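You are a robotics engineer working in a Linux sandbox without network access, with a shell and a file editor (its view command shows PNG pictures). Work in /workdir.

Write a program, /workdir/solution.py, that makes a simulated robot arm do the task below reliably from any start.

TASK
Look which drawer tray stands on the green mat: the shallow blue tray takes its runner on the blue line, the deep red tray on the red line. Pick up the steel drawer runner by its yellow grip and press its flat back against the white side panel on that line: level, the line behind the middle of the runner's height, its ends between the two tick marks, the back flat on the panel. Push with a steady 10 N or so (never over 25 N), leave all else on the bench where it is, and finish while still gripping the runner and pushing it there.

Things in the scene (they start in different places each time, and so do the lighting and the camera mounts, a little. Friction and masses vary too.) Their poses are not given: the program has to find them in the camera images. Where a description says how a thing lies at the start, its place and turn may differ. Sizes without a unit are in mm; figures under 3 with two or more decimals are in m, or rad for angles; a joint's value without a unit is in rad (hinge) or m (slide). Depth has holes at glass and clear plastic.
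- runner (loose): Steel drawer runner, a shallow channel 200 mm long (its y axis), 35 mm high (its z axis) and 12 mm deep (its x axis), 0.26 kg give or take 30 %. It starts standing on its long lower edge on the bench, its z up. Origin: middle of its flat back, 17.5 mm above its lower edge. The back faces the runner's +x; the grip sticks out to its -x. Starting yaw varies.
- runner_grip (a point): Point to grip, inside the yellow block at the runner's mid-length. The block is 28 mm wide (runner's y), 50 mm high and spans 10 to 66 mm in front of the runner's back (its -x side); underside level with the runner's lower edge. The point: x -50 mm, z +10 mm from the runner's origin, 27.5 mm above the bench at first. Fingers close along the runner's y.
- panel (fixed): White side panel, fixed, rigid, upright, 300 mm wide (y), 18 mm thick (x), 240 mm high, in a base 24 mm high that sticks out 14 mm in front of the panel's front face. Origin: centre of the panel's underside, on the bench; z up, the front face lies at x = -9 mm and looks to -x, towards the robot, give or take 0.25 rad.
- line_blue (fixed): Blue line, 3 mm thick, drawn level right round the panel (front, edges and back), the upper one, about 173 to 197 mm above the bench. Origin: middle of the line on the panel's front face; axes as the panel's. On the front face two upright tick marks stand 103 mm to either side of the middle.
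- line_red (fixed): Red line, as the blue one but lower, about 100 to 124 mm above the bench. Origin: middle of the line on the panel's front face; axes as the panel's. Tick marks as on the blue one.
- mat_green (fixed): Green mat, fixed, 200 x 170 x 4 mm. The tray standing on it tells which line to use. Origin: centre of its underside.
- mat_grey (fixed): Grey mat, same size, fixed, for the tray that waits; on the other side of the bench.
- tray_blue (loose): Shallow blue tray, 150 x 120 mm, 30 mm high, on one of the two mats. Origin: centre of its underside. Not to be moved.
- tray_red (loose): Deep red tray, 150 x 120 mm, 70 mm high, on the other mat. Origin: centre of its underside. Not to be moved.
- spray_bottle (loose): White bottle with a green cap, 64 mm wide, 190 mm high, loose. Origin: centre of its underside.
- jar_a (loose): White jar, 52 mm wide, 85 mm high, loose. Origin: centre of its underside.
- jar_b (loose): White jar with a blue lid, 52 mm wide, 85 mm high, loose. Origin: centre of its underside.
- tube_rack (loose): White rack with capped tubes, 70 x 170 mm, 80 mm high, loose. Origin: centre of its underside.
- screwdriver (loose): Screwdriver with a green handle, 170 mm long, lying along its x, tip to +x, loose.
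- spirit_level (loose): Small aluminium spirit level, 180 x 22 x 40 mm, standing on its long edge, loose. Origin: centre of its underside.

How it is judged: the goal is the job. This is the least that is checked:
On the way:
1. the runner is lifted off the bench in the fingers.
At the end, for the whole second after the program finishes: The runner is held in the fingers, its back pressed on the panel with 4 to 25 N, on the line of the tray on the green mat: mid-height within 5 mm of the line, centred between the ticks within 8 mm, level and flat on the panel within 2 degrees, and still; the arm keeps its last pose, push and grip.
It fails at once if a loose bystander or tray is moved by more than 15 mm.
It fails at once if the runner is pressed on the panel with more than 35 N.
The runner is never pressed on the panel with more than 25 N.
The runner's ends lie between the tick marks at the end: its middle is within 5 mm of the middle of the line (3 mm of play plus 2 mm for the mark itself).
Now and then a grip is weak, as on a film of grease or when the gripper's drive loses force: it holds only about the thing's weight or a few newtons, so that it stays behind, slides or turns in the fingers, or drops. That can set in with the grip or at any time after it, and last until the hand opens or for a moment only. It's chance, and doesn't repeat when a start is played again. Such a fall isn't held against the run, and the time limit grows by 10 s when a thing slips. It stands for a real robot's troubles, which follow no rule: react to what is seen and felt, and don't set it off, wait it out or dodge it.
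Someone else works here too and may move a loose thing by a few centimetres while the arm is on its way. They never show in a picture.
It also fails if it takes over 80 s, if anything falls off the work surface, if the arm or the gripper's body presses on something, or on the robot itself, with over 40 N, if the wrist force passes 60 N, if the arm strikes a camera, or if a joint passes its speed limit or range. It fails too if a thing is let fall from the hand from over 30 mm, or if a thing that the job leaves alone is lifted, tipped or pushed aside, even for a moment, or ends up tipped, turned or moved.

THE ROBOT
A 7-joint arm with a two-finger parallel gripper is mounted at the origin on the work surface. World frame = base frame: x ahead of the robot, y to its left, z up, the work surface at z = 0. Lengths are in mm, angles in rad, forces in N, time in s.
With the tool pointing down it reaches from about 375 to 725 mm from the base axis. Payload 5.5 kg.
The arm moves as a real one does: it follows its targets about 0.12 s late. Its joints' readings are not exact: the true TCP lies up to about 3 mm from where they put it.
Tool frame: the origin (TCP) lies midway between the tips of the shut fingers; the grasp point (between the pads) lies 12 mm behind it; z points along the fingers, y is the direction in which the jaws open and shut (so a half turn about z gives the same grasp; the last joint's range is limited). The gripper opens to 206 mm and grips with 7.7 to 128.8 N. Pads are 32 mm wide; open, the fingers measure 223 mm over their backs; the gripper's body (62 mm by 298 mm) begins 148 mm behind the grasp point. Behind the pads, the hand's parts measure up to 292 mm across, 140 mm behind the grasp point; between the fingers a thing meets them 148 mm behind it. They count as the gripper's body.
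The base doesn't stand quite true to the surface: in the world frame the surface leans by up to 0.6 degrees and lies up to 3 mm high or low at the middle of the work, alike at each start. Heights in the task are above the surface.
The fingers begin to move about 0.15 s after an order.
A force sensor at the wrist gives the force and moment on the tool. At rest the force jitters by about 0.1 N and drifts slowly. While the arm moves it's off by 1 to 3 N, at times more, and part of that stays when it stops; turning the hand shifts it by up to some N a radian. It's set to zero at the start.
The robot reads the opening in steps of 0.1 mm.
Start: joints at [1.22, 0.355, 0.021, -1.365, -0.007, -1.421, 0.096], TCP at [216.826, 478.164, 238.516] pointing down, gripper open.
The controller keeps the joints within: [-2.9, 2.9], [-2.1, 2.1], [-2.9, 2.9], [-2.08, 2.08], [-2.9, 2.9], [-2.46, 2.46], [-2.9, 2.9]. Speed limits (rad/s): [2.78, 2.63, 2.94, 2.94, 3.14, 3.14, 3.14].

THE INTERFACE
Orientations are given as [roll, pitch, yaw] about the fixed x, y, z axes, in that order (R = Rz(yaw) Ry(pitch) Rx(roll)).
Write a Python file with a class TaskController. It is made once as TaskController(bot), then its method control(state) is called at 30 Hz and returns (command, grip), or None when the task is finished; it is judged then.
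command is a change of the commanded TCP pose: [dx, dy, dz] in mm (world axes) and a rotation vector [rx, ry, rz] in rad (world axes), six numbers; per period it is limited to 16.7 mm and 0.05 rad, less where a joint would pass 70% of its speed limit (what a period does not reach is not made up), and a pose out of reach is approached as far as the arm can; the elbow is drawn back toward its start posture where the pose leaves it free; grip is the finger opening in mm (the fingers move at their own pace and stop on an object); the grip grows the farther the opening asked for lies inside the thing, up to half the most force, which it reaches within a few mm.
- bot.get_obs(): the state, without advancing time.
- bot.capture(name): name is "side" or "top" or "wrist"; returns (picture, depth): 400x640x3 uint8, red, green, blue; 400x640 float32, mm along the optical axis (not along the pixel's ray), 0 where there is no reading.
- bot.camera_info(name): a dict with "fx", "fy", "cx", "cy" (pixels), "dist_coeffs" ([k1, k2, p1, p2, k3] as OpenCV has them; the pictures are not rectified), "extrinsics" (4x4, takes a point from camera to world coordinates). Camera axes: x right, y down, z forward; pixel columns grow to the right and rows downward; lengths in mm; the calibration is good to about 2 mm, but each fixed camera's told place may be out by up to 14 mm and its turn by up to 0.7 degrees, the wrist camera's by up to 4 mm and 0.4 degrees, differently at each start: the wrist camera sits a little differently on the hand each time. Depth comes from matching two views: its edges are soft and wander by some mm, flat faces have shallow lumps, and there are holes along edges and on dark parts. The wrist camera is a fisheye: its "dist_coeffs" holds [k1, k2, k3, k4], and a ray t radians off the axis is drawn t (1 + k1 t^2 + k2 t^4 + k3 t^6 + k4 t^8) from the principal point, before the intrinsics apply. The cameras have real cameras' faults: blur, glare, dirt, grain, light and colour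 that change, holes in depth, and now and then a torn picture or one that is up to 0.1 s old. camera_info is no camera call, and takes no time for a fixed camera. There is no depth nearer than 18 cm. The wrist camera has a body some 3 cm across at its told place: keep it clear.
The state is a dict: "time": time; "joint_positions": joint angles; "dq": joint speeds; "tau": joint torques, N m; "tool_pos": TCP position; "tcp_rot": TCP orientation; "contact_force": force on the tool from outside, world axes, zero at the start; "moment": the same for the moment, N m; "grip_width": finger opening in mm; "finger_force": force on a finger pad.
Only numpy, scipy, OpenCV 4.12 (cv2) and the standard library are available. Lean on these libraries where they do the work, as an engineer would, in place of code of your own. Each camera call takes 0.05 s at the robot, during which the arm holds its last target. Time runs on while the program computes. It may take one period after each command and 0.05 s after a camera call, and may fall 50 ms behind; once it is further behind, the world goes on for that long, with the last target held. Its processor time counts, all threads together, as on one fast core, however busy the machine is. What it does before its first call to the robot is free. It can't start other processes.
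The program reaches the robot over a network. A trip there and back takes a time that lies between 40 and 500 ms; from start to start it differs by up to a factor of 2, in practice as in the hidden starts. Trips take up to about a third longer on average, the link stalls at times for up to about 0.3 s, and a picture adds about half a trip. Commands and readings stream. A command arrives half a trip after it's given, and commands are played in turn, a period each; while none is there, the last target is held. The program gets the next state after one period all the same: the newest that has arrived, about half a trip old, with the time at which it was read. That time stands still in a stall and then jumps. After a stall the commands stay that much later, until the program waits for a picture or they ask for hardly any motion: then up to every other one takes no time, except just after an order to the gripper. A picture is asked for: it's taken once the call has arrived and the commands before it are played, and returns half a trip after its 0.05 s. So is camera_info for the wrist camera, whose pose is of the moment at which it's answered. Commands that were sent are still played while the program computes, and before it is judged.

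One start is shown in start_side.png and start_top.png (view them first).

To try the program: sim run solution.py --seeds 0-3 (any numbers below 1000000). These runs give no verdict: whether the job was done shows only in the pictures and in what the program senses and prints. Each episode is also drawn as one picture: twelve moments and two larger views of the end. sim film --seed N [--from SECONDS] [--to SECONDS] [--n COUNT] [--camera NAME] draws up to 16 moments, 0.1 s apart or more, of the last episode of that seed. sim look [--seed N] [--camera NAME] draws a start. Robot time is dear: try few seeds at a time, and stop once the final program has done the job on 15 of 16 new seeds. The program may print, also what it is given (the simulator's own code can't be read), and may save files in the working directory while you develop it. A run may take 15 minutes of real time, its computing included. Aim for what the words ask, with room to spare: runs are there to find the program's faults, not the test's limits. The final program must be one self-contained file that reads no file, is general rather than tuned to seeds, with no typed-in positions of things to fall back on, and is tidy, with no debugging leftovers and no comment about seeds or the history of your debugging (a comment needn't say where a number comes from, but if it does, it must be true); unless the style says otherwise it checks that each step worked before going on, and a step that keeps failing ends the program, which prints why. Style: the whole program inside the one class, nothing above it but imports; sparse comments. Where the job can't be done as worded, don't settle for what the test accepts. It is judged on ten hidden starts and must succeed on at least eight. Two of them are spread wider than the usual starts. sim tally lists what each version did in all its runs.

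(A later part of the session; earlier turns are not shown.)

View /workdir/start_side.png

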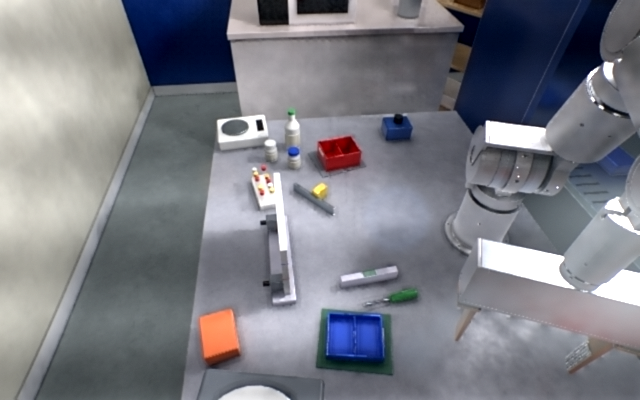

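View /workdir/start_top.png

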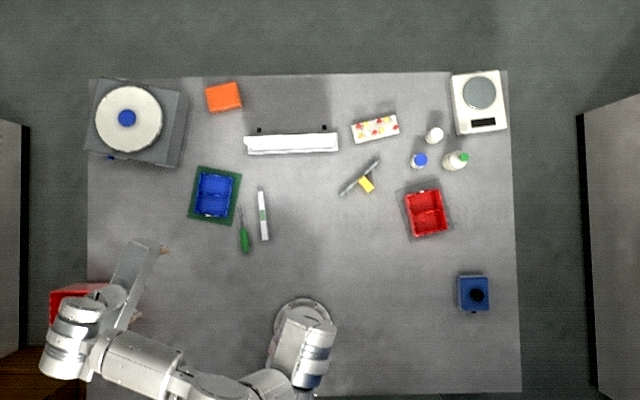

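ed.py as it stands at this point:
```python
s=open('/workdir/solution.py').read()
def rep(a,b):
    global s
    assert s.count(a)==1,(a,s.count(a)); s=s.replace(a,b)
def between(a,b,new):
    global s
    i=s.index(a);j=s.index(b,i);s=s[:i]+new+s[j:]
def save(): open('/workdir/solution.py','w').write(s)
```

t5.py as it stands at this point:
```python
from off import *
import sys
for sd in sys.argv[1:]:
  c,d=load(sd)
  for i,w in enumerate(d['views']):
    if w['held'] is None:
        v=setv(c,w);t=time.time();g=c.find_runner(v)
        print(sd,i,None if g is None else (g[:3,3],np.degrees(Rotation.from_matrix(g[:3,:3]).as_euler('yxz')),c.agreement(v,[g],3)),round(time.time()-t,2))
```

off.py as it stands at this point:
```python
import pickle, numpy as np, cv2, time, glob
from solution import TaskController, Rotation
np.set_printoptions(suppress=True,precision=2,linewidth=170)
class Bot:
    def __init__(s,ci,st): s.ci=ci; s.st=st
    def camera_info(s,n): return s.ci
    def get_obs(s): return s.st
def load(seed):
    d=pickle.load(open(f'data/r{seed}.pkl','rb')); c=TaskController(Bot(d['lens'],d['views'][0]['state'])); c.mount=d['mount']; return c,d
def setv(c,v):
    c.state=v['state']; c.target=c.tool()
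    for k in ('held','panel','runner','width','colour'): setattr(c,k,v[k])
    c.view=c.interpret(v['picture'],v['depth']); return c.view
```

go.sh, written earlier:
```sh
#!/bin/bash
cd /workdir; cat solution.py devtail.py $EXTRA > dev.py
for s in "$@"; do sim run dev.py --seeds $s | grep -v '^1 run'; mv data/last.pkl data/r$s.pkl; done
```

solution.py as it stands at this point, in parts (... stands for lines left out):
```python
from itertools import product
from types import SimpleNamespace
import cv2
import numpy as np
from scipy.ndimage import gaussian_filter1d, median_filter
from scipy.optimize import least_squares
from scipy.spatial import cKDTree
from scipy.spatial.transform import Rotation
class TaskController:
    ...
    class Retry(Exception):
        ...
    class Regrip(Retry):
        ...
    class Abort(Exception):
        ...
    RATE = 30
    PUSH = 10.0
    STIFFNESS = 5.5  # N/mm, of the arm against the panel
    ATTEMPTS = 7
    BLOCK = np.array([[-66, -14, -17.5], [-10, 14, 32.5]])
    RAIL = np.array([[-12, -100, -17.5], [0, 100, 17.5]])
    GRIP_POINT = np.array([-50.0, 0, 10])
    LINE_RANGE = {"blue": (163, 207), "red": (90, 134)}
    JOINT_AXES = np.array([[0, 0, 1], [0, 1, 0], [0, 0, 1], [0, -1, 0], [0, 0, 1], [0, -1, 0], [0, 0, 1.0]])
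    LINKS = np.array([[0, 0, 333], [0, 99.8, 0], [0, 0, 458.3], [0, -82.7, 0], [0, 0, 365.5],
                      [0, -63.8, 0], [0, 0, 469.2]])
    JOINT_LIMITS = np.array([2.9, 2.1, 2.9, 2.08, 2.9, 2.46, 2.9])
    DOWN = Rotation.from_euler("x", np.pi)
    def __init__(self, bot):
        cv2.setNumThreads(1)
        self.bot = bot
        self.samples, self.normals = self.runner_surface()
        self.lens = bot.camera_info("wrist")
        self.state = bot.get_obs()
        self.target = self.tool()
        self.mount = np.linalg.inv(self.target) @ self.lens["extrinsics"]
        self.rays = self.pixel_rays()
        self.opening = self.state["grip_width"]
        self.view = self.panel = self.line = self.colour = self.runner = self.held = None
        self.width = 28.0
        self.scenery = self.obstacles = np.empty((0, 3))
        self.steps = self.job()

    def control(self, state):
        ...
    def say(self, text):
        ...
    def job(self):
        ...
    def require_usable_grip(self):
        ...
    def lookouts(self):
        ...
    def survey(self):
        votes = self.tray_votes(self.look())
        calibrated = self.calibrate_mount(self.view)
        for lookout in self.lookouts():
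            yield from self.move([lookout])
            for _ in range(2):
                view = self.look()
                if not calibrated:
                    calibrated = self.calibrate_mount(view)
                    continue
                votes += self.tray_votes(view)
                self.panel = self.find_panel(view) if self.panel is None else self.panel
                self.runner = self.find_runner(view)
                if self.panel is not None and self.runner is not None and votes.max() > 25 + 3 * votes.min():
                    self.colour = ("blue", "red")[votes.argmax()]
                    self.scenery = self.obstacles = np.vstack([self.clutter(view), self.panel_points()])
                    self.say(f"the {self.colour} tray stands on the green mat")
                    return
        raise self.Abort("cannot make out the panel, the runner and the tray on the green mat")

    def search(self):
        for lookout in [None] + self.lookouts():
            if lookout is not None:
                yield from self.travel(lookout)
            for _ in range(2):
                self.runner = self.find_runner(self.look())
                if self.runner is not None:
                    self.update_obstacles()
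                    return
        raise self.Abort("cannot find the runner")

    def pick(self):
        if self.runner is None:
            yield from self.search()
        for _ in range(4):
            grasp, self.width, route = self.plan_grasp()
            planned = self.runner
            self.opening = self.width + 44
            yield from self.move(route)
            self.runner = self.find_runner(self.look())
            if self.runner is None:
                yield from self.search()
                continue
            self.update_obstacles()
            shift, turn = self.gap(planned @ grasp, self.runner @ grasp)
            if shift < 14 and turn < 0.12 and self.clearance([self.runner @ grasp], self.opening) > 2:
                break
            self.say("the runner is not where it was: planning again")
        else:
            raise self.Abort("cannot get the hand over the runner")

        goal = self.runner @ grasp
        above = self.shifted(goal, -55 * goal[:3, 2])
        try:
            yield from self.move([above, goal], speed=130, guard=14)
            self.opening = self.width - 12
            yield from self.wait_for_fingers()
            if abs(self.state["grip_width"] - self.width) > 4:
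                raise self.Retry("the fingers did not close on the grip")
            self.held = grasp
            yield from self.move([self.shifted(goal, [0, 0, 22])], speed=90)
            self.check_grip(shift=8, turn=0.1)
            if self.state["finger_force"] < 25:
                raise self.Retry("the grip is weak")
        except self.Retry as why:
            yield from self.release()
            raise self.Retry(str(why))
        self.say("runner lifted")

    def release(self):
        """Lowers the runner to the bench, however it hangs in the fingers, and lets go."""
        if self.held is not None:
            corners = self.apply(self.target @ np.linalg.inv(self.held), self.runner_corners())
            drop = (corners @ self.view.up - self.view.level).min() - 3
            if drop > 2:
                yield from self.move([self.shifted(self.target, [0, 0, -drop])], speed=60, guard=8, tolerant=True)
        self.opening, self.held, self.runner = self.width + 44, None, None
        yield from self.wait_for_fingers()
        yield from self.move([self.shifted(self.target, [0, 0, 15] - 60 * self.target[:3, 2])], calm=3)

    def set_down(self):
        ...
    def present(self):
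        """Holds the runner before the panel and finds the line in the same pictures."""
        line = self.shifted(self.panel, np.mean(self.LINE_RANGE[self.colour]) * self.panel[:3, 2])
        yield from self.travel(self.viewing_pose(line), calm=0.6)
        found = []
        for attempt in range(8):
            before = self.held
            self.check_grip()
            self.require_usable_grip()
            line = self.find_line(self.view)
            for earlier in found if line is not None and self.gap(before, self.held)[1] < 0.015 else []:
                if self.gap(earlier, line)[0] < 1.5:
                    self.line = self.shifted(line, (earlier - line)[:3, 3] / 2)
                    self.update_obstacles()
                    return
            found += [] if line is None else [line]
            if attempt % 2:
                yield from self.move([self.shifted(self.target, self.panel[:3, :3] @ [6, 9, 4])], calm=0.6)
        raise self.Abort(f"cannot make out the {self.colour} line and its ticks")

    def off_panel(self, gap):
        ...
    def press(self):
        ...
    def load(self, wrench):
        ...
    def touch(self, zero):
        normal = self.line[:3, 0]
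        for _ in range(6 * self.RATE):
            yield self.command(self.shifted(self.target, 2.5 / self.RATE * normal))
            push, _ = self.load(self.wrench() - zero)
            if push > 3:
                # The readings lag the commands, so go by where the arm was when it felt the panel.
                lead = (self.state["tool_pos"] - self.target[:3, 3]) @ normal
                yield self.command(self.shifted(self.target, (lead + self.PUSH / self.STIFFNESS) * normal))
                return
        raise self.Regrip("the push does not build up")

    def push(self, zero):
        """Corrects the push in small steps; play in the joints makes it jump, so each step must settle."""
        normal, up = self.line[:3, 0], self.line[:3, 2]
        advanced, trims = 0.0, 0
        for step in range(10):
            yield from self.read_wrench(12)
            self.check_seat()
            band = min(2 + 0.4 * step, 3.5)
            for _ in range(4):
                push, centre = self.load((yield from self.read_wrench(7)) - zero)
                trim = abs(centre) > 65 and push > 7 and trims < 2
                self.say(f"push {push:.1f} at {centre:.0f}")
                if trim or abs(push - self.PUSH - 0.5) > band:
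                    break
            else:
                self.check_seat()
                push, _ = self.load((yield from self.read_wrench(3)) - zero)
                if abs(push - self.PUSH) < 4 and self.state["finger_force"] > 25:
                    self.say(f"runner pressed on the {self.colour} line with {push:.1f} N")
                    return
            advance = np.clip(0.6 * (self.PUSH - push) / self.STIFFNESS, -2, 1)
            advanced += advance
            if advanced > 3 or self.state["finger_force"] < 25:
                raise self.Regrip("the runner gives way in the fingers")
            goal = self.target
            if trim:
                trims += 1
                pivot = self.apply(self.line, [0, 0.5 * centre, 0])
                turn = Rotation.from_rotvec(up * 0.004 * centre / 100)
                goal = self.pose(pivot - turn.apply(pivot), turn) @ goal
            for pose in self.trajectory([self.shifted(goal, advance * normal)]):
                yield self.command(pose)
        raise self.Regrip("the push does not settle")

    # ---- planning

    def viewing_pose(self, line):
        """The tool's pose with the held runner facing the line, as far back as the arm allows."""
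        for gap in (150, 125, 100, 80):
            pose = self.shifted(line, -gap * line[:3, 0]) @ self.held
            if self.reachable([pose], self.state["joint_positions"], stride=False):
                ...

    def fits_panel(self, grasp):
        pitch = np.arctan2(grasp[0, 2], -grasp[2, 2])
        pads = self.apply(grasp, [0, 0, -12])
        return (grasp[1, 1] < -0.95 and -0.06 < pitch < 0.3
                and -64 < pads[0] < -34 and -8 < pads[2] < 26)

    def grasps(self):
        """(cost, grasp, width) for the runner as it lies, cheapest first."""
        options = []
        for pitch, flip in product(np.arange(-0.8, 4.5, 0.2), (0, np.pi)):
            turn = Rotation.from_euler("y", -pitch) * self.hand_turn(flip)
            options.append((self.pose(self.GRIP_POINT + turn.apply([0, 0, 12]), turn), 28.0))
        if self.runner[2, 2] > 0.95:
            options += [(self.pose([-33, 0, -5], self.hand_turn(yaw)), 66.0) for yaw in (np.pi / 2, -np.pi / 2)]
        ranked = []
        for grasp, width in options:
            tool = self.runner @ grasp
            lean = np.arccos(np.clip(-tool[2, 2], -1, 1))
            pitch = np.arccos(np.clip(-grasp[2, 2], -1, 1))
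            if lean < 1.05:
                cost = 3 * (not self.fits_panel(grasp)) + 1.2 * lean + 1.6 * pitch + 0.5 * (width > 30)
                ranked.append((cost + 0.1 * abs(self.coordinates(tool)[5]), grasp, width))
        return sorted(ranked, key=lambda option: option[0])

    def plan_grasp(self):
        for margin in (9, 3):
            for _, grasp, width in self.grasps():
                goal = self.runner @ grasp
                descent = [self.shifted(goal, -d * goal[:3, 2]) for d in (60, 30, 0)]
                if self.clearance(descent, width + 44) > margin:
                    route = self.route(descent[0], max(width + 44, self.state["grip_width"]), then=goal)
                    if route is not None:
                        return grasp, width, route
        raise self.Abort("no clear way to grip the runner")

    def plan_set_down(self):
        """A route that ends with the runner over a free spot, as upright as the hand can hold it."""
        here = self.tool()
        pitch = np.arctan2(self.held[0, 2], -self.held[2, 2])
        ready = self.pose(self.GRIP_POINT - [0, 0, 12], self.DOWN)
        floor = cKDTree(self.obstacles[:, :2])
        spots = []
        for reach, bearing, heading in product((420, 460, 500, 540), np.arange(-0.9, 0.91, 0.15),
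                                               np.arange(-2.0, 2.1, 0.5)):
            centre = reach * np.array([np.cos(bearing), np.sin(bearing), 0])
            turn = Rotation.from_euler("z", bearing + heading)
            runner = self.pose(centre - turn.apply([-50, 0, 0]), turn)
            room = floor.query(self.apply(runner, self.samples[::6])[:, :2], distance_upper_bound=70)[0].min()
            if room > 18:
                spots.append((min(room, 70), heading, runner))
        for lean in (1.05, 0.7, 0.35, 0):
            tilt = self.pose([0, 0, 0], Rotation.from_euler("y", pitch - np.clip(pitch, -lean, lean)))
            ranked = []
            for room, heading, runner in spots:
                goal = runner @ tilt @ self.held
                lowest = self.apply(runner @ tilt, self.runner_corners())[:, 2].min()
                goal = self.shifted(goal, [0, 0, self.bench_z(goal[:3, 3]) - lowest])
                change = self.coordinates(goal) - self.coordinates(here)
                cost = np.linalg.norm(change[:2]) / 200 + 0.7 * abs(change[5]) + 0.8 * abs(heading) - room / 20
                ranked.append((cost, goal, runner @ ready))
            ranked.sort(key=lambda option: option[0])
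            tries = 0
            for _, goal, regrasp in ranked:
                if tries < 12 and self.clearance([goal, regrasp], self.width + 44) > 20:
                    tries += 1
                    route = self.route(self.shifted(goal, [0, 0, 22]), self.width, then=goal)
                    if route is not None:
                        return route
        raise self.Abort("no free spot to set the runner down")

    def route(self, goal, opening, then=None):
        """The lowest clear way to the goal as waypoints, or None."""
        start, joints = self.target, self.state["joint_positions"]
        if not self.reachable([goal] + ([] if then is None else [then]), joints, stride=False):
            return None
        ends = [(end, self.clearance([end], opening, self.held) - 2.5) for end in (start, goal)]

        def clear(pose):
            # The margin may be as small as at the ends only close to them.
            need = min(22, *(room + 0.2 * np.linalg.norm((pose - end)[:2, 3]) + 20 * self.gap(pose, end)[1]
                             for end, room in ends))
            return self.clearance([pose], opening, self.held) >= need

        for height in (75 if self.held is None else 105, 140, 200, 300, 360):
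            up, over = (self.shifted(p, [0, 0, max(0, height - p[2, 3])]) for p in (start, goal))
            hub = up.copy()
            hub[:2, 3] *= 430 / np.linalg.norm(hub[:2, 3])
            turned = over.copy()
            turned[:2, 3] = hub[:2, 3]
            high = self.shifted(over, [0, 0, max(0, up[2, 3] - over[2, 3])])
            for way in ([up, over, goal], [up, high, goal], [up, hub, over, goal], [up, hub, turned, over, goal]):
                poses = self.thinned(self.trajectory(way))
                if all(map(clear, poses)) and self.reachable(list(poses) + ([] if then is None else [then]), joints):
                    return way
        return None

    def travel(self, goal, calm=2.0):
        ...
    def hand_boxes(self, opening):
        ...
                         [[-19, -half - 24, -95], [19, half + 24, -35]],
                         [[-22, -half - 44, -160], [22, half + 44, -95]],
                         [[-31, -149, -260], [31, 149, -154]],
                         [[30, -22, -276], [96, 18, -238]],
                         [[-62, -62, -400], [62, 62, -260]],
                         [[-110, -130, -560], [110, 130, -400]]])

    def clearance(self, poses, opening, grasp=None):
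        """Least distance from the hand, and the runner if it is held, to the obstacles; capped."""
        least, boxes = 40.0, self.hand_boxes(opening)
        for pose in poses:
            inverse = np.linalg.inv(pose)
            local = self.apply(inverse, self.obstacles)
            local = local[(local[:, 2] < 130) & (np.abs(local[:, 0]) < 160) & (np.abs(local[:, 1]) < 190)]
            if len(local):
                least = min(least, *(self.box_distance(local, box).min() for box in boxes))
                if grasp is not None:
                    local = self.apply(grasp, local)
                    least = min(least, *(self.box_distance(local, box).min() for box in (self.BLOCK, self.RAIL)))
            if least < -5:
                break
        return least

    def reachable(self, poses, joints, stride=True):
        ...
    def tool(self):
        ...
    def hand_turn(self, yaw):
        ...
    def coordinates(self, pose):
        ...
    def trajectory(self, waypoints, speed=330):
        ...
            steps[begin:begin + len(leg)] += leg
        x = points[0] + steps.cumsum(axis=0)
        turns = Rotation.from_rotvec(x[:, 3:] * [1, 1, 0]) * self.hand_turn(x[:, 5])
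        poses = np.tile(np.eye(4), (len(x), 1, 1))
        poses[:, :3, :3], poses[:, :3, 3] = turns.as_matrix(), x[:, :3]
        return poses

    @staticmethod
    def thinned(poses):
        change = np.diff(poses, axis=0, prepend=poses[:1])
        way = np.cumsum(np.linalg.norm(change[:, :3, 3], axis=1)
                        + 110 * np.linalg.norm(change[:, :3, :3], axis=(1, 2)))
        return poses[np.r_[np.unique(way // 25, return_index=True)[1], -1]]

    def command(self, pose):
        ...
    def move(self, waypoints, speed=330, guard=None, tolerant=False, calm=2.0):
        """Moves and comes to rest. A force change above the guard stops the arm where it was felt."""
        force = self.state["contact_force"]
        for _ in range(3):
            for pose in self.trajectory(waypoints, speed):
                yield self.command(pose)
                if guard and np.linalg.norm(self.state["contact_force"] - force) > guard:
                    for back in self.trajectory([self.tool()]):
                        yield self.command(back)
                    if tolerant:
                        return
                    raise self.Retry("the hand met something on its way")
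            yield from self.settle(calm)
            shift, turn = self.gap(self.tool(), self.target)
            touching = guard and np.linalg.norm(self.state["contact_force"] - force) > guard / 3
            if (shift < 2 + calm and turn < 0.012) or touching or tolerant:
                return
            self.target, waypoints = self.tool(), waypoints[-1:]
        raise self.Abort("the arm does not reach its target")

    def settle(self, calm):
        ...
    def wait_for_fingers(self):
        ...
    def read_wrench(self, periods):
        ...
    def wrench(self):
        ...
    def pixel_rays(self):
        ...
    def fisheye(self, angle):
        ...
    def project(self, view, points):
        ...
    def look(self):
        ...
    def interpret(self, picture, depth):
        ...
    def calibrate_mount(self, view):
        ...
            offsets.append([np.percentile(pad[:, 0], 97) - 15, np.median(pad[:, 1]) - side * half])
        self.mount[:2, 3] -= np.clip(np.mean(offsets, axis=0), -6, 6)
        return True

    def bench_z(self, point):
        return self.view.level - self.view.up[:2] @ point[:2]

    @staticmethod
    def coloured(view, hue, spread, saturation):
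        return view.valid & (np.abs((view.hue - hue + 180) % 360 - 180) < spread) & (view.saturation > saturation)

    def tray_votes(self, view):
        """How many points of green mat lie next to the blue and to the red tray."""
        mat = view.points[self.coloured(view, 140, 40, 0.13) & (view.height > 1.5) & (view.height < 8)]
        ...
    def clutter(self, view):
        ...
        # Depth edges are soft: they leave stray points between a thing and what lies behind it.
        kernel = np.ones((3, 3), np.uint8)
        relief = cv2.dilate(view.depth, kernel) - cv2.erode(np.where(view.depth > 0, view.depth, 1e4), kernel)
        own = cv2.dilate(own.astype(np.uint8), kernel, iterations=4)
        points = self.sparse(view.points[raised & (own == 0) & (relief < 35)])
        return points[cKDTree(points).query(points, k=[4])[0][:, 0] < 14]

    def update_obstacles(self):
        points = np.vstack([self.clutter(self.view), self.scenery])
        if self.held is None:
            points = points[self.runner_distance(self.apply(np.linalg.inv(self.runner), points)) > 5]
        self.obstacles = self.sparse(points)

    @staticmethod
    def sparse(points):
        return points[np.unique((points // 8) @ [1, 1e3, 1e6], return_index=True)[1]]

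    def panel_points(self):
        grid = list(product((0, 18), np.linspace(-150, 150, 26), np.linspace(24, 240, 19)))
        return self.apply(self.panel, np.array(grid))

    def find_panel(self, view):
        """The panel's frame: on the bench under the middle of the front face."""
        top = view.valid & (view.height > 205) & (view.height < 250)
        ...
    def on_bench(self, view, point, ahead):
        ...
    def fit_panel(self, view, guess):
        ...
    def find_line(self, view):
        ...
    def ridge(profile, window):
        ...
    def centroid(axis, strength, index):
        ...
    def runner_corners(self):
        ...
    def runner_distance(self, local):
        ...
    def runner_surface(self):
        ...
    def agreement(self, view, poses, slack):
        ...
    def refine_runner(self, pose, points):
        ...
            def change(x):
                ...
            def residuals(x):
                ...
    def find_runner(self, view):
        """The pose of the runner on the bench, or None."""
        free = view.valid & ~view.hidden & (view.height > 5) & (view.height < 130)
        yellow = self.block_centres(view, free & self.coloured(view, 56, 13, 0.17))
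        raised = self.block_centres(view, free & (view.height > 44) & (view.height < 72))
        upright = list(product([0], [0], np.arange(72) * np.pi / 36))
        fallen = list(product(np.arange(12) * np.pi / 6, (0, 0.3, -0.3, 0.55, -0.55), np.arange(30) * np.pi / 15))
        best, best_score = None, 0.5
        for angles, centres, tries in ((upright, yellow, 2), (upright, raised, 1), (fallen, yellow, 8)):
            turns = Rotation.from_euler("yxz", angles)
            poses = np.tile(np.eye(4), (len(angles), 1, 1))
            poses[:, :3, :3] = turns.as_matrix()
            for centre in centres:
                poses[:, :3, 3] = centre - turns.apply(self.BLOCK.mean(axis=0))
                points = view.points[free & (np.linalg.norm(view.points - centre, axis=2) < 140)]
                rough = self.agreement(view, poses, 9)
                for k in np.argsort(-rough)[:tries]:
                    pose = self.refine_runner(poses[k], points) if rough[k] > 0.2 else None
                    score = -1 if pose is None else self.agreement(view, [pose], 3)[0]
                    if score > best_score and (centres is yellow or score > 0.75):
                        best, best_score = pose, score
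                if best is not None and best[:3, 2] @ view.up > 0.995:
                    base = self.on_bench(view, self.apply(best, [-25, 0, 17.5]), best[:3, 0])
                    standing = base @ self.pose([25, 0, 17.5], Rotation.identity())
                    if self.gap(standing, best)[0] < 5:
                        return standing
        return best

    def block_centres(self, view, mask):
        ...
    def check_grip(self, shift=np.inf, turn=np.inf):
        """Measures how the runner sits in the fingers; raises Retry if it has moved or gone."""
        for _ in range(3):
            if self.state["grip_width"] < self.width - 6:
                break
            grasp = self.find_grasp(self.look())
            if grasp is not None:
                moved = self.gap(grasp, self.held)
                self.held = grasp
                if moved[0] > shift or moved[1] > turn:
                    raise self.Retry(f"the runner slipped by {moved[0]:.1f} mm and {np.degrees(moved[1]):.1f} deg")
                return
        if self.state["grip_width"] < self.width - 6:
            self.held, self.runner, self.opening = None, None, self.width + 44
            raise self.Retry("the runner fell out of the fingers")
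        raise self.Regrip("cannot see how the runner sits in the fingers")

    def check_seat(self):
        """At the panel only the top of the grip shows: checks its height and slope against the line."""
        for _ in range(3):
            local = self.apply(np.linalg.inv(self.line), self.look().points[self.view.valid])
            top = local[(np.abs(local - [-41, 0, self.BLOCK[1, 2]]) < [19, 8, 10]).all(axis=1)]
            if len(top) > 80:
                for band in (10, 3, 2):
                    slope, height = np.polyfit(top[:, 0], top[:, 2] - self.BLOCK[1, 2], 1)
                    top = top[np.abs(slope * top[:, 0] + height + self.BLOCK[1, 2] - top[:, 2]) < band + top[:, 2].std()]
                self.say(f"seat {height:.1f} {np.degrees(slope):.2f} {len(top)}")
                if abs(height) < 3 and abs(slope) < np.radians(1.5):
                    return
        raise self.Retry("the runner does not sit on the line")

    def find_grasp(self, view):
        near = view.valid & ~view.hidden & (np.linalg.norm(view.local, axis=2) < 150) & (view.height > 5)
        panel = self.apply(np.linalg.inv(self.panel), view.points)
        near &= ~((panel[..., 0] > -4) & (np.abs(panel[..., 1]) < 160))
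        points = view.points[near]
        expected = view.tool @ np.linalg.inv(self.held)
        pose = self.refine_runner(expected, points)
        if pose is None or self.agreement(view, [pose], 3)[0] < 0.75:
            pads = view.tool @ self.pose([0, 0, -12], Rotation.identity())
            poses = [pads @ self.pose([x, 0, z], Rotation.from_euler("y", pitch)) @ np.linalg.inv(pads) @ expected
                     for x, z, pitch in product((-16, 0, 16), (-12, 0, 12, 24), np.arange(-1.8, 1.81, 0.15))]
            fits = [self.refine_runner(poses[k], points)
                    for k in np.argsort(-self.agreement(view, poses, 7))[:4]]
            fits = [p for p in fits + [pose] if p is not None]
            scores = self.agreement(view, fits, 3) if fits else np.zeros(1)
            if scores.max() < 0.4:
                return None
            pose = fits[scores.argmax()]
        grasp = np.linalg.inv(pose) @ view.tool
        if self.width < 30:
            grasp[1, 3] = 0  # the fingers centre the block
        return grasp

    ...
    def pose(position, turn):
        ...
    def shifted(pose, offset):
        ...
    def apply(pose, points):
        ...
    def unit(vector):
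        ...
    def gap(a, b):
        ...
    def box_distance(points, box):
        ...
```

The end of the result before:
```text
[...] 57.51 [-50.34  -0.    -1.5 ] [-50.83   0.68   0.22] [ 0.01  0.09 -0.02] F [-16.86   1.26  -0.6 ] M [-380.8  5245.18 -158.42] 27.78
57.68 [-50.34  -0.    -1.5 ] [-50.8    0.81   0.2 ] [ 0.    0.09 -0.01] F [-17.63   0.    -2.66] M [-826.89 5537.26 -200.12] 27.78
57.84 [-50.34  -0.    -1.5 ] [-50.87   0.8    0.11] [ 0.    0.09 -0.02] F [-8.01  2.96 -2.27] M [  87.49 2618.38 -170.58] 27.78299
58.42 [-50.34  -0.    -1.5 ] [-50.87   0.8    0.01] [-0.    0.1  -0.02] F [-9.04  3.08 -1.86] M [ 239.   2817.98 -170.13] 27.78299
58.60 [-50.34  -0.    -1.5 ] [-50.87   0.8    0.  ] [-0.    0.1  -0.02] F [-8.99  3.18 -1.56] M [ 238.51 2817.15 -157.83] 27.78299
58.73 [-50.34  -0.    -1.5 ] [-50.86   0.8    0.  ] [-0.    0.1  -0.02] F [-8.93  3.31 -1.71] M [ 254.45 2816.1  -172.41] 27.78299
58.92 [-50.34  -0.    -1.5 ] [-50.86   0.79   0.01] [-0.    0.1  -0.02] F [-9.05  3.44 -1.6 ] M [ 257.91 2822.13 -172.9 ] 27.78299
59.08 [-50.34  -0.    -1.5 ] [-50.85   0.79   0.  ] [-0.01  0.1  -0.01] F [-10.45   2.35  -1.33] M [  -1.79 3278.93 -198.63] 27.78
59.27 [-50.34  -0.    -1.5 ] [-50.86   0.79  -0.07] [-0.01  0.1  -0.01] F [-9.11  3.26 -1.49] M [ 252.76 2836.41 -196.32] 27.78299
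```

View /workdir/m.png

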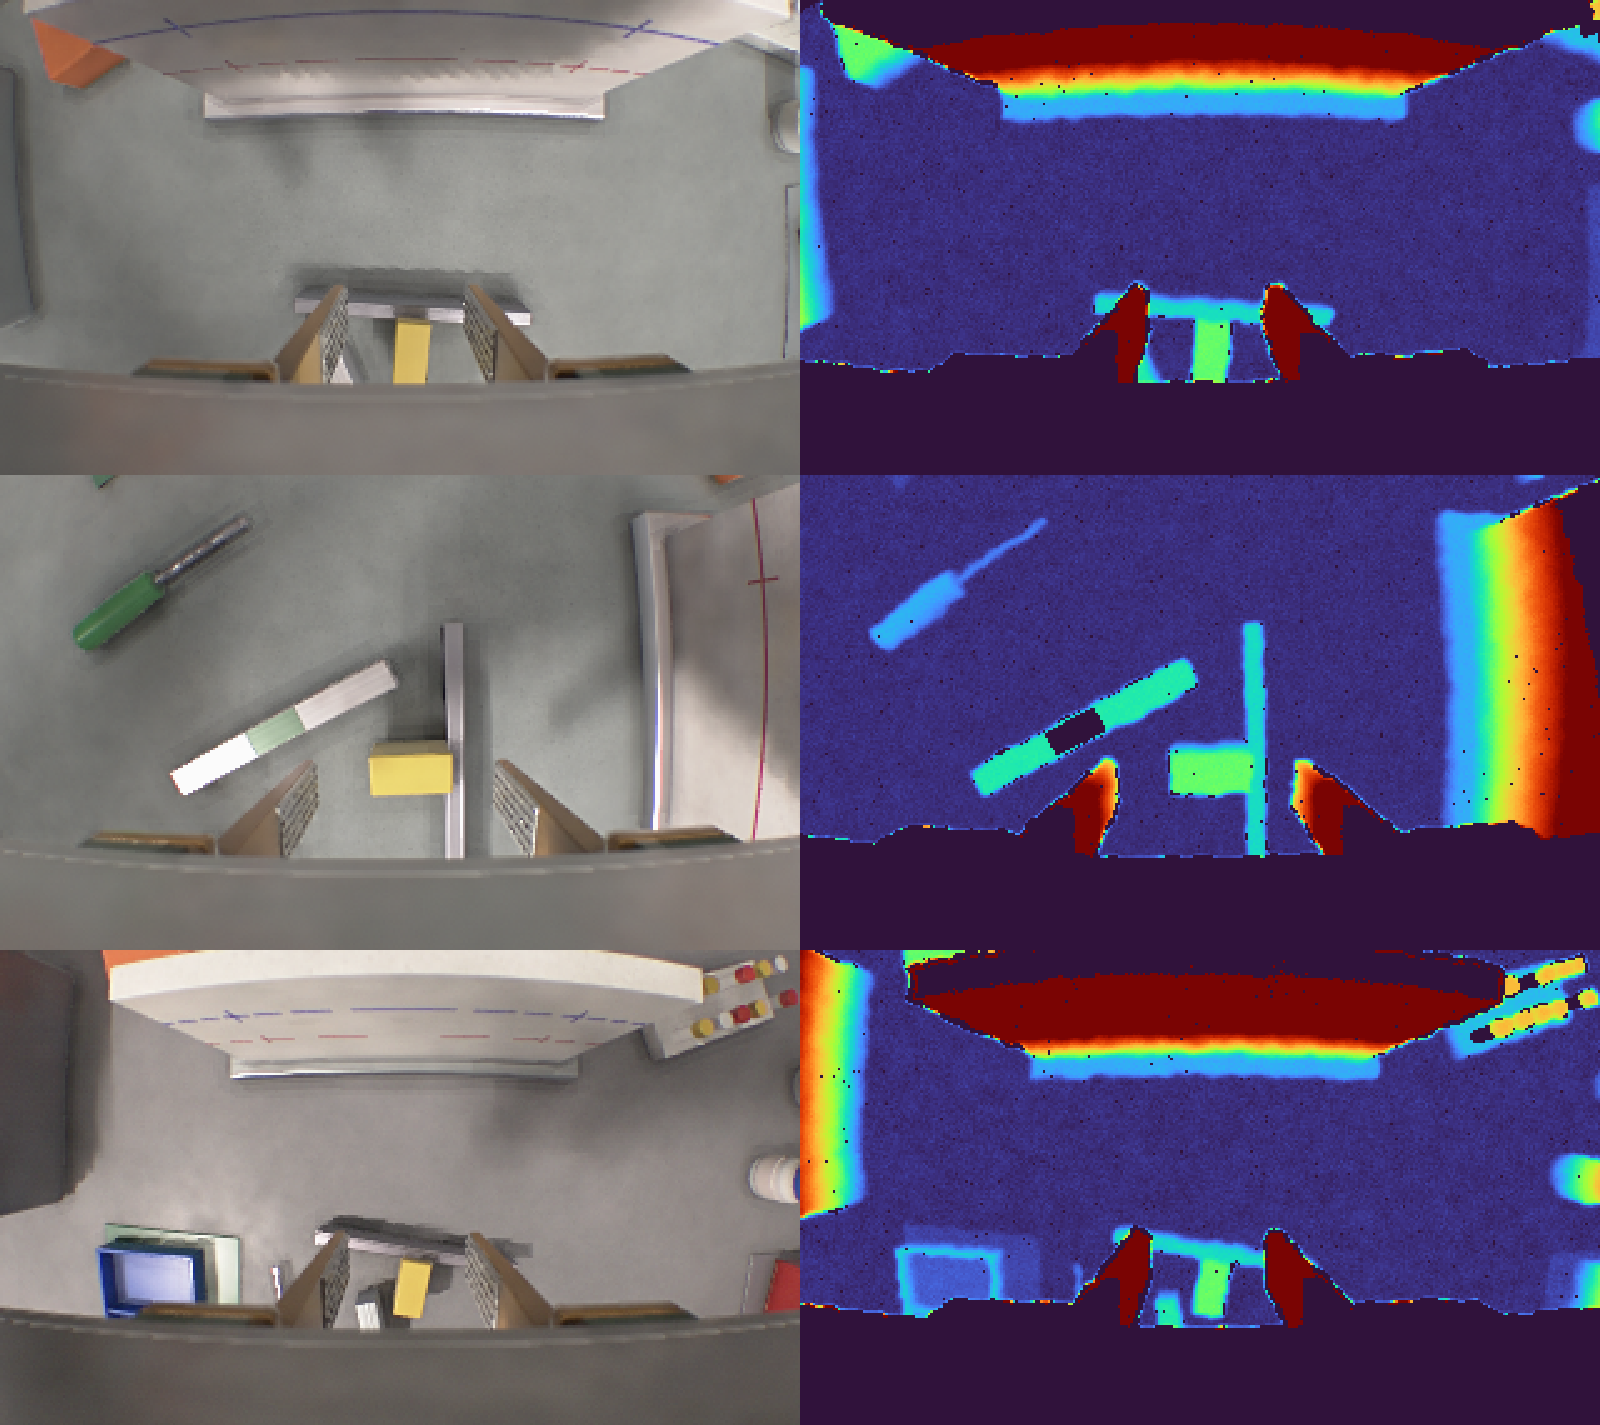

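```bash
cd /workdir; python3 - <<'E'
from ed import *
between("    def grasps(self)","    def plan_set_down",'''    def grasps(self):
        """(cost, grasp, width, opening) for the runner as it lies, cheapest first."""
        options = []
        for pitch, flip, inward in product(np.arange(-0.8, 4.5, 0.2), (0, np.pi), (0, 12)):
            turn = Rotation.from_euler("y", -pitch) * self.hand_turn(flip)
            options.append((inward / 20, self.pose(self.GRIP_POINT + turn.apply([0, 0, 12]) + [inward, 0, 0], turn), 28))
        if self.runner[2, 2] > 0.95:
            # Crosswise holds serve only to move the runner out of a tight spot.
            for yaw, (cost, place, width) in product((np.pi / 2, -np.pi / 2), (
                    (0.5, [-33, 0, -5], 66), (1.5, [-6, 45, -8], 12), (1.5, [-6, -45, -8], 12))):
                options.append((cost, self.pose(place, self.hand_turn(yaw)), width))
        ranked = []
        for cost, grasp, width in options:
            tool = self.runner @ grasp
            lean = np.arccos(np.clip(-tool[2, 2], -1, 1))
            pitch = np.arccos(np.clip(-grasp[2, 2], -1, 1))
            if lean < 1.05:
                cost += 3 * (not self.fits_panel(grasp)) + 1.2 * lean + 1.6 * pitch
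                cost += 0.1 * abs(self.coordinates(tool)[5])
                ranked += [(cost, grasp, width, width + 44), (cost + 0.3, grasp, width, width + 18)]
        return sorted(ranked, key=lambda option: option[0])

    def plan_grasp(self):
        options = self.grasps()
        for margin in (9, 4, 1):
            for _, grasp, width, opening in options:
                goal = self.runner @ grasp
                descent = [self.shifted(goal, -d * goal[:3, 2]) for d in (0, 30, 60)]
                if self.clearance(descent, opening, enough=margin) > margin:
                    route = self.route(descent[-1], opening, then=goal)
                    if route is not None:
                        return grasp, width, opening, route
        raise self.Abort("no clear way to grip the runner")

''')
rep('''            grasp, self.width, route = self.plan_grasp()
            planned = self.runner
            self.opening = self.width + 44
''','''            grasp, self.width, self.opening, route = self.plan_grasp()
            planned, self.spread = self.runner, self.opening
''')
rep("self.clearance([self.runner @ grasp], self.opening) > 2:","self.clearance([self.runner @ grasp], self.opening) > 1:")
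rep("        self.width = 28.0\n","        self.width, self.spread = 28, self.opening\n")
rep("self.opening, self.held, self.runner = self.width + 44, None, None","self.opening, self.held, self.runner = self.spread, None, None")
rep("None, None, self.width + 44","None, None, self.spread")
rep("self.clearance([goal, regrasp], self.width + 44) > 20","self.clearance([goal, regrasp], max(self.spread, 72), enough=20) > 20")
rep("def clearance(self, poses, opening, grasp=None):","def clearance(self, poses, opening, grasp=None, enough=-40):")
rep('''to the obstacles; capped."""''','''to the obstacles; capped at 40.

        Stops early once it is below enough.
        """''')
rep("if least < -5:","if least < enough:")
rep("if self.width < 30:","if self.width == 28:")
between("    def update_obstacles","    @staticmethod\n    def sparse",'''    def update_obstacles(self):
        """Adds what the last picture shows and forgets what it sees through."""
        view, old = self.view, self.obstacles
        u, v, depth = self.project(view, old)
        nearest = cv2.erode(view.depth, np.ones((3, 3), np.uint8))
        behind = nearest[np.clip(np.rint(v).astype(int), 0, 279), np.clip(np.rint(u).astype(int), 0, 639)]
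        old = old[(behind < depth + 10) | (v < 0) | (depth < 50)]
        if self.held is None:
            old = old[self.runner_distance(self.apply(np.linalg.inv(self.runner), old)) > 8]
        self.obstacles = self.sparse(np.vstack([self.panel_points(), self.clutter(view), old]))

''')
rep("self.scenery = self.obstacles = np.vstack([self.clutter(view), self.panel_points()])","self.update_obstacles()")
rep("self.scenery = self.obstacles = np.empty","self.obstacles = np.empty")
rep("best, best_score = None, 0.5","best, best_score = None, 0.6")
rep("((upright, yellow, 2), (upright, raised, 1)","((upright, yellow, 4), (upright, raised, 1)")
rep("                        best, best_score = pose, score\n                if best is not None and","                        best, best_score = pose, score\n                    if best_score > 0.9:\n                        break\n                if best_score > 0.7 and")
rep("2.5 / self.RATE * normal","2.2 / self.RATE * normal");rep("if push > 3:","if push > 2.5:")
rep("(lead + self.PUSH / self.STIFFNESS)","(lead + 0.9 * self.PUSH / self.STIFFNESS)")
between("        advanced, trims = 0.0, 0","    # ---- planning",'''        advanced, trims = 0.0, 0
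        for step in range(10):
            yield from self.read_wrench(12)
            miss = self.check_seat()
            band = min(2 + 0.4 * step, 3.5)
            for _ in range(4):
                push, centre = self.load((yield from self.read_wrench(7)) - zero)
                slide, turn = np.linalg.norm(miss) > 1.5, abs(centre) > 65 and push > 7
                trim = (slide or turn) and trims < 2
                self.say(f"push {push:.1f} at {centre:.0f} miss {miss.round(1)}")
                if trim or abs(push - self.PUSH - 0.5) > band:
                    break
            else:
                miss = self.check_seat()
                push, _ = self.load((yield from self.read_wrench(3)) - zero)
                if np.linalg.norm(miss) > 3.2:
                    raise self.Retry("the runner is off the line")
                if abs(push - self.PUSH - 0.5) < 3.5 and self.state["finger_force"] > 25:
                    self.say(f"runner pressed on the {self.colour} line with {push:.1f} N, "
                             f"{np.linalg.norm(miss):.1f} mm from its middle")
                    return
            advance = np.clip(0.6 * (self.PUSH - push) / self.STIFFNESS, -2, 1)
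            advanced += advance
            if advanced > 3 or self.state["finger_force"] < 25:
                raise self.Regrip("the runner gives way in the fingers")
            goal = self.shifted(self.target, advance * normal - 0.8 * (trim and slide) * miss)
            if trim and turn:
                pivot = self.apply(self.line, [0, 0.5 * centre, 0])
                swing = Rotation.from_rotvec(up * 0.004 * centre / 100)
                goal = self.pose(pivot - swing.apply(pivot), swing) @ goal
            trims += trim
            for pose in self.trajectory([goal]):
                yield self.command(pose)
        raise self.Regrip("the push does not settle")

''')
between("    def check_seat","    def find_grasp",'''    def check_seat(self):
        """The runner's offset from the middle of the line. At the panel only the top of its grip shows."""
        for _ in range(3):
            view = self.look()
            top = self.apply(np.linalg.inv(self.line), view.points[view.valid]) - [0, 0, self.BLOCK[1, 2]]
            top = top[(np.abs(top - [-41, 0, 0]) < [19, 8, 10]).all(axis=1)]
            if len(top) > 80:
                slope, height = np.polyfit(top[:, 0], top[:, 2], 1)
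                error = np.abs(slope * top[:, 0] + height - top[:, 2])
                slope, height = np.polyfit(*top[error < 3 * np.median(error)][:, [0, 2]].T, 1)
                self.say(f"seat {height:.1f} {np.degrees(slope):.2f} {len(top)}")
                if abs(height) < 4 and abs(slope) < np.radians(1.4):
                    sideways = (np.linalg.inv(self.line) @ view.tool @ np.linalg.inv(self.held))[1, 3]
                    return self.line[:3, :3] @ [0, sideways, height]
        raise self.Retry("the runner does not sit on the line")

''')
save()
E
python3 t5.py 4 5 | head -20
cat > x3.py <<'E'

_B2=TaskController
class TaskController(_B2):
    _done=False
    def pick(s):
        yield from _B2.pick(s)
        if not s._done:
            s._done=True
            yield from s.move([s.shifted(s.target,[0,0,60])])
            yield from s.move([s.target@s.pose([0,0,0],Rotation.from_euler('y',-0.85))])
            s.check_grip()
            yield from s.release()
            raise s.Retry('laid on its back')
E
EXTRA=x2.py ./go.sh 5;  EXTRA=x3.py ./go.sh 8
```

```text
4 0 None 0.04
4 1 (array([591.  ,  -2.03,  16.15]), array([  0.13,  -0.01, -32.85]), array([0.91])) 0.03
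4 2 (array([591.62,   2.27,  16.62]), array([  0.2 ,   0.15, -32.99]), array([1.])) 0.03
4 6 (array([536.86,  57.09,  16.86]), array([  0.15,   0.09, -15.87]), array([0.87])) 0.06
4 7 (array([540.02,  55.85,  16.85]), array([ -0.05,  -0.08, -16.18]), array([1.])) 0.03
4 8 (array([540.15,  55.71,  16.79]), array([ -0.05,  -0.08, -16.1 ]), array([1.])) 0.03
4 11 (array([503.15, -76.05,  16.2 ]), array([ 0.01, -0.03, -9.5 ]), array([1.])) 0.03
4 12 (array([500.69, -75.38,  15.9 ]), array([ 0.18,  0.2 , -8.92]), array([1.])) 0.03
5 0 None 0.03
5 1 (array([ 506.95, -137.7 ,   17.78]), array([-0.01,  0.02, 76.85]), array([1.])) 0.03
5 2 (array([ 508.55, -135.84,   16.91]), array([-0.1 , -0.  , 76.78]), array([1.])) 0.03
5 6 (array([508.39,  53.85,  17.91]), array([  0.06,  -0.01, -16.58]), array([0.94])) 0.05
seed 5: ran (59.43 s, 0.73 s of it while the program computed)
  peaks (forces smoothed over 0.04 s; joint_speed as a share of its limit): {'wrist_N': 15.49, 'joint_speed': 0.54}
  printed:
    [  4.2 s]   v1 runner [ 507.  -137.7   17.8] [-0.   0.  76.8] sc 1.00
    [  4.2 s] the blue tray stands on the green mat
    [  7.2 s]   v2 runner [ 508.7 -135.9   16.9] [-0.1 -0.  76.9] sc 1.00
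    [ 11.3 s]   v3 grasp [-49.   0.  -2.] [-0.03 -0.41  0.41] sc 1.00 ff 64
    [ 11.3 s] runner lifted
    [ 15.1 s]   v4 grasp [-49.    0.   -1.9] [ 0.07 -0.35  0.17] sc 1.00 ff 64
    [ 15.1 s]   v4 line [690.9  46.2 183.9] [ 0.04 -0.08 -6.5 ]
    [ 15.5 s]   v5 grasp [-48.9   0.   -2.1] [ 0.12 -0.74  0.21] sc 1.00 ff 64
    [ 15.5 s]   v5 line [690.6  46.1 183.7] [ 0.01 -0.04 -6.55]
    [ 19.1 s] the runner fell out of the fingers: trying again
    [ 19.5 s]   v6 runner [508.6  53.5  17.9] [  0.   -0.  -16.4] sc 1.00
    [ 22.7 s]   v7 runner [511.9  53.4  17.9] [ -0.1   0.1 -16. ] sc 1.00
    [ 27.0 s]   v8 grasp [ -5.4 -45.   -7.6] [-1.7  -1.9  90.18] sc 1.00 ff 65
    [ 27.0 s] runner lifted
    [ 27.0 s] this hold does not suit the panel: gripping anew
    [ 30.3 s]   v9 grasp [ -5.3 -44.9  -7.7] [-1.63 -1.96 90.18] sc 1.00 ff 65
    [ 34.3 s]   v10 runner [504.2 -77.   17.7] [-0.1  0.1 -9.2] sc 1.00
    [ 37.7 s]   v11 runner [502.8 -76.3  17.4] [ 0.   0.1 -8.2] sc 1.00
    [ 42.0 s]   v12 grasp [-49.6   0.   -1.4] [-0.03 -0.73  0.23] sc 1.00 ff 64
    [ 42.0 s] runner lifted
    [ 45.1 s]   v13 grasp [-49.4   0.   -1.3] [-0.1  -0.79  0.2 ] sc 1.00 ff 64
    [ 45.1 s]   v13 line [690.6  45.9 183.6] [ 0.03 -0.03 -6.56]
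    [ 45.5 s]   v14 grasp [-49.6   0.   -1.4] [-0.07 -0.69  0.2 ] sc 1.00 ff 64
    [ 45.5 s]   v14 line [690.6  45.9 183.5] [ 0.01 -0.04 -6.51]
    [ 47.8 s]   v15 grasp [-49.2   0.   -1.6] [-0.05 -1.08  0.17] sc 1.00 ff 64
    [ 52.2 s] seat 1.8 -0.08 327
    [ 52.4 s] push 13.9 at -4 miss [0.  0.4 1.8]
    [ 53.6 s] seat 1.9 0.54 327
    [ 53.8 s] push 12.3 at -5 miss [0.  0.4 1.9]
    [ 55.1 s] seat 0.3 0.23 332
    [ 55.3 s] push 7.2 at -3 miss [-0.  -0.3  0.3]
    [ 56.5 s] seat 0.1 0.20 326
    [ 56.7 s] push 12.5 at 5 miss [-0.  -0.3  0.1]
    [ 56.9 s] push 12.7 at 3 miss [-0.  -0.3  0.1]
    [ 57.2 s] push 13.1 at 0 miss [-0.  -0.3  0.1]
    [ 57.4 s] push 12.3 at -0 miss [-0.  -0.3  0.1]
    [ 57.8 s] seat 0.2 0.31 327
    [ 57.9 s] runner pressed on the blue line with 11.7 N, 0.3 mm from its middle
seed 5 drawn, picture: /workdir/pics/film_15_5.png
seed 8: ran (31.96 s, 0.27 s of it while the program computed)
  peaks (forces smoothed over 0.04 s; joint_speed as a share of its limit): {'wrist_N': 5.24, 'joint_speed': 0.72}; upsets: ['runner was moved 16 mm at 5.9 s']
  printed:
    [  4.5 s]   v1 runner [ 481.  -228.3   21.7] [ -0.   -0.2 -31. ] sc 0.79
    [  4.5 s] the red tray stands on the green mat
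    [  7.3 s]   v2 runner [ 489.  -210.1   19.2] [  0.3  -0.1 -30.6] sc 1.00
    [  7.3 s] the runner is not where it was: planning again
    [  9.2 s]   v3 runner [ 488.3 -211.5   19.4] [  0.2  -0.1 -30.7] sc 1.00
    [ 13.6 s]   v4 grasp [-50.9   0.   -1.4] [-0.02 -0.14 -0.07] sc 1.00 ff 64
    [ 13.6 s] runner lifted
    [ 18.9 s]   v5 grasp [-50.7   0.   -1.5] [ 0.11 -0.4  -0.08] sc 1.00 ff 64
    [ 30.4 s] giving up: the arm does not reach its target
seed 8 drawn, picture: /workdir/pics/film_16_8.png
```

```bash
cd /workdir; python3 - <<'E'
from off import *
c,d=load(8)
for st,t,o in d['log'][::12]:
    if 14<st['time']: print('%.2f'%st['time'],t[:3,3],st['tool_pos'],st['tcp_rot'],st['joint_positions'],o)
E
```

```text
14.29 [ 445.31 -185.92   95.36] [ 440.23 -184.     52.31] [ 3.14  0.01 -0.54] [-0.22  0.47 -0.11 -1.77  0.06 -0.92  0.18] 16
14.69 [ 445.31 -185.92   99.57] [ 446.51 -185.81   98.42] [ 3.14 -0.   -0.54] [-0.22  0.41 -0.11 -1.71  0.05 -1.03  0.19] 16
15.09 [ 445.31 -185.92   99.57] [ 444.81 -185.4    99.3 ] [ 3.14  0.   -0.54] [-0.22  0.41 -0.1  -1.71  0.05 -1.03  0.2 ] 16
15.49 [ 445.31 -185.92   99.57] [ 445.38 -185.5   100.03] [ 3.14  0.   -0.54] [-0.23  0.4  -0.1  -1.71  0.04 -1.03  0.2 ] 16
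15.90 [ 445.31 -185.92   99.57] [ 444.54 -186.41  103.84] [ 3.14  0.11 -0.54] [-0.29  0.48 -0.05 -1.57  0.04 -1.19  0.19] 16
16.30 [ 445.31 -185.92   99.57] [ 447.23 -186.98  103.04] [ 3.14  0.38 -0.54] [-0.4   0.73  0.08 -1.19  0.02 -1.59  0.2 ] 16
16.68 [ 445.31 -185.92   99.57] [ 446.19 -187.55  103.43] [ 3.14  0.65 -0.54] [-0.47  1.03  0.25 -0.74 -0.06 -2.02  0.26] 16
17.10 [ 445.31 -185.92   99.57] [ 451.36 -186.05   91.86] [-3.14  0.82 -0.56] [-0.51  1.31  0.75 -0.25 -0.47 -2.44  0.35] 16
17.49 [ 445.31 -185.92   99.57] [ 443.97 -187.23  100.47] [ 3.14  0.85 -0.55] [-0.58  1.27  0.93 -0.37 -0.57 -2.45  0.41] 16
17.85 [ 445.31 -185.92   99.57] [ 444.81 -185.32   99.92] [ 3.14  0.85 -0.54] [-0.58  1.27  0.95 -0.39 -0.58 -2.44  0.42] 16
18.28 [ 445.31 -185.92   99.57] [ 444.98 -185.57   99.69] [ 3.14  0.84 -0.54] [-0.59  1.26  0.95 -0.4  -0.58 -2.44  0.43] 16
19.04 [ 445.31 -185.92   98.96] [ 445.03 -185.56   99.67] [ 3.14  0.84 -0.54] [-0.59  1.26  0.96 -0.4  -0.58 -2.44  0.43] 16
19.45 [ 445.31 -185.92   82.  ] [ 445.56 -185.55   98.57] [ 3.14  0.84 -0.54] [-0.59  1.26  0.96 -0.41 -0.58 -2.43  0.43] 16
19.85 [ 445.31 -185.92   59.64] [ 445.73 -186.41   82.12] [ 3.14  0.84 -0.54] [-0.6   1.27  0.94 -0.44 -0.57 -2.39  0.43] 16
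20.26 [ 445.31 -185.92   54.67] [ 444.89 -185.59   58.35] [ 3.14  0.84 -0.54] [-0.6   1.29  0.92 -0.46 -0.56 -2.35  0.43] 16
20.52 [ 445.31 -185.92   54.67] [ 445.07 -185.5    54.77] [ 3.14  0.84 -0.54] [-0.6   1.3   0.92 -0.46 -0.56 -2.35  0.42] 16
21.06 [ 445.31 -185.92   54.67] [ 445.11 -185.5    54.74] [ 3.14  0.84 -0.54] [-0.6   1.3   0.92 -0.46 -0.56 -2.35  0.42] 16
21.44 [ 445.31 -185.92   54.67] [ 445.   -185.46   54.73] [ 3.14  0.84 -0.54] [-0.6   1.3   0.92 -0.46 -0.56 -2.35  0.42] 16
21.85 [ 445.31 -185.92   54.67] [ 444.82 -185.66   54.73] [ 3.14  0.84 -0.54] [-0.6   1.3   0.92 -0.46 -0.56 -2.35  0.42] 72
22.25 [ 445.31 -185.92   54.67] [ 444.82 -185.66   54.74] [ 3.14  0.84 -0.54] [-0.6   1.3   0.92 -0.46 -0.56 -2.35  0.42] 72
22.65 [ 445.31 -185.92   54.67] [ 444.82 -185.66   54.73] [ 3.14  0.84 -0.54] [-0.6   1.3   0.92 -0.46 -0.56 -2.35  0.42] 72
23.05 [ 448.94 -188.08   59.76] [ 444.82 -185.66   54.74] [ 3.14  0.84 -0.54] [-0.6   1.3   0.92 -0.46 -0.56 -2.35  0.42] 72
23.44 [ 478.98 -205.9   101.77] [ 444.15 -197.02   60.99] [ 3.11  0.84 -0.57] [-0.6   1.32  1.   -0.39 -0.68 -2.41  0.41] 72
23.86 [ 484.21 -209.    109.08] [ 451.09 -197.62   92.73] [ 3.13  0.83 -0.56] [-0.68  1.28  1.25 -0.47 -0.8  -2.46  0.51] 72
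24.23 [ 484.21 -209.    109.08] [ 454.59 -194.08   99.79] [ 3.14  0.82 -0.54] [-0.68  1.27  1.26 -0.47 -0.79 -2.46  0.51] 72
24.64 [ 484.21 -209.    109.08] [ 454.97 -193.15   99.86] [-3.14  0.82 -0.54] [-0.68  1.27  1.26 -0.47 -0.79 -2.46  0.51] 72
25.05 [ 484.21 -209.    109.08] [ 454.5  -192.75   98.99] [-3.14  0.82 -0.54] [-0.68  1.27  1.26 -0.47 -0.79 -2.46  0.51] 72
25.44 [ 454.56 -192.77   99.  ] [ 454.51 -192.74   98.99] [-3.14  0.82 -0.54] [-0.68  1.27  1.26 -0.47 -0.79 -2.46  0.51] 72
25.84 [ 470.59 -201.55  104.45] [ 454.49 -192.67   98.98] [-3.14  0.82 -0.54] [-0.68  1.27  1.26 -0.47 -0.79 -2.46  0.51] 72
26.25 [ 484.2  -209.    109.08] [ 454.65 -190.48   99.29] [-3.13  0.82 -0.53] [-0.68  1.27  1.26 -0.47 -0.78 -2.46  0.51] 72
26.64 [ 484.21 -209.    109.08] [ 453.84 -192.    101.16] [-3.14  0.82 -0.54] [-0.68  1.27  1.25 -0.47 -0.78 -2.46  0.51] 72
27.02 [ 484.21 -209.    109.08] [ 453.65 -192.55  101.69] [-3.14  0.82 -0.54] [-0.68  1.26  1.25 -0.47 -0.78 -2.46  0.51] 72
27.45 [ 484.21 -209.    109.08] [ 453.66 -192.55  101.69] [-3.14  0.82 -0.54] [-0.68  1.26  1.25 -0.47 -0.78 -2.46  0.51] 72
27.82 [ 484.21 -209.    109.08] [ 453.46 -193.    101.69] [-3.14  0.82 -0.54] [-0.68  1.26  1.25 -0.47 -0.78 -2.46  0.51] 72
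28.25 [ 460.59 -196.7   103.4 ] [ 453.47 -192.99  101.69] [-3.14  0.82 -0.54] [-0.68  1.26  1.25 -0.47 -0.78 -2.46  0.51] 72
28.64 [ 483.34 -208.55  108.88] [ 453.35 -193.28  101.69] [-3.14  0.82 -0.54] [-0.68  1.26  1.25 -0.47 -0.78 -2.46  0.51] 72
29.06 [ 484.21 -209.    109.08] [ 453.34 -193.29  101.69] [-3.14  0.82 -0.54] [-0.68  1.26  1.25 -0.47 -0.78 -2.46  0.51] 72
29.46 [ 484.21 -209.    109.08] [ 453.8  -192.7   101.78] [-3.14  0.82 -0.54] [-0.68  1.26  1.25 -0.47 -0.78 -2.46  0.51] 72
29.83 [ 484.21 -209.    109.08] [ 453.96 -192.71  102.06] [-3.14  0.82 -0.54] [-0.68  1.26  1.25 -0.47 -0.78 -2.46  0.51] 72
30.25 [ 484.21 -209.    109.08] [ 453.92 -192.96  102.02] [-3.14  0.82 -0.54] [-0.68  1.26  1.25 -0.47 -0.78 -2.46  0.51] 72
```

```bash
cd /workdir; python3 - <<'E'
from ed import *
rep("[0, 0, 15] - 60 * self.target[:3, 2])], calm=3)","[0, 0, 15] - 60 * self.target[:3, 2])], tolerant=True, calm=3)")
rep(''' or touching or tolerant:
                return
            self.target, waypoints = self.tool(), waypoints[-1:]
''',''' or touching:
                return
            self.target, waypoints = self.tool(), waypoints[-1:]
            if tolerant:
                return
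''')
rep("self.route(descent[-1], opening, then=goal)","self.route(descent[-1], opening, then=[goal])")
rep("route = self.route(self.shifted(goal, [0, 0, 22]), self.width, then=goal)","""away = self.shifted(goal, [0, 0, 15] - 60 * goal[:3, 2])
                    route = self.route(self.shifted(goal, [0, 0, 22]), self.width, then=[goal, away])""")
rep("opening, then=None):","opening, then=()):")
rep("[goal] + ([] if then is None else [then])","[goal, *then]")
rep("list(poses) + ([] if then is None else [then])","[*poses, *then]")
rep('''                self.held = grasp
                if moved[0] > shift''','''                unchanged = moved[0] < 1.5 and moved[1] < 0.015
                self.held = self.midway(self.held, grasp) if unchanged else grasp
                if moved[0] > shift''')
rep("self.line = self.shifted(line, (earlier - line)[:3, 3] / 2)","self.line = self.midway(earlier, line)")
rep('''    @staticmethod
    def apply(''','''    def midway(self, a, b):
        return self.pose((a + b)[:3, 3] / 2, Rotation.from_matrix([a[:3, :3], b[:3, :3]]).mean())

    @staticmethod
    def apply(''')
save()
E
EXTRA=x3.py ./go.sh 19
```

```text
seed 19: ran (36.57 s, 0.92 s of it while the program computed)
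  peaks (forces smoothed over 0.04 s; joint_speed as a share of its limit): {'wrist_N': 5.14, 'joint_speed': 0.37}
  printed:
    [  4.9 s]   v1 runner [465.6 -50.9  17.7] [  0.    0.3 -86.1] sc 0.91
    [  4.9 s] the blue tray stands on the green mat
    [  8.1 s]   v2 runner [467.7 -46.5  18.1] [ -0.1   0.1 -86.1] sc 1.00
    [ 13.0 s]   v3 grasp [-50.2   0.   -2.1] [-0.02 -0.41  0.35] sc 1.00 ff 64
    [ 13.0 s] runner lifted
    [ 18.0 s]   v4 grasp [-50.2   0.   -2.2] [-0.04 -0.56  0.4 ] sc 1.00 ff 64
    [ 22.4 s] laid on its back: trying again
    [ 22.9 s]   v5 runner None
    [ 23.4 s]   v6 runner None
    [ 27.7 s]   v7 runner None
    [ 28.3 s]   v8 runner None
    [ 30.7 s]   v9 runner None
    [ 31.3 s]   v10 runner None
    [ 34.3 s]   v11 runner None
    [ 34.9 s]   v12 runner None
    [ 34.9 s] giving up: cannot find the runner
seed 19 drawn, picture: /workdir/pics/film_17_19.png
```

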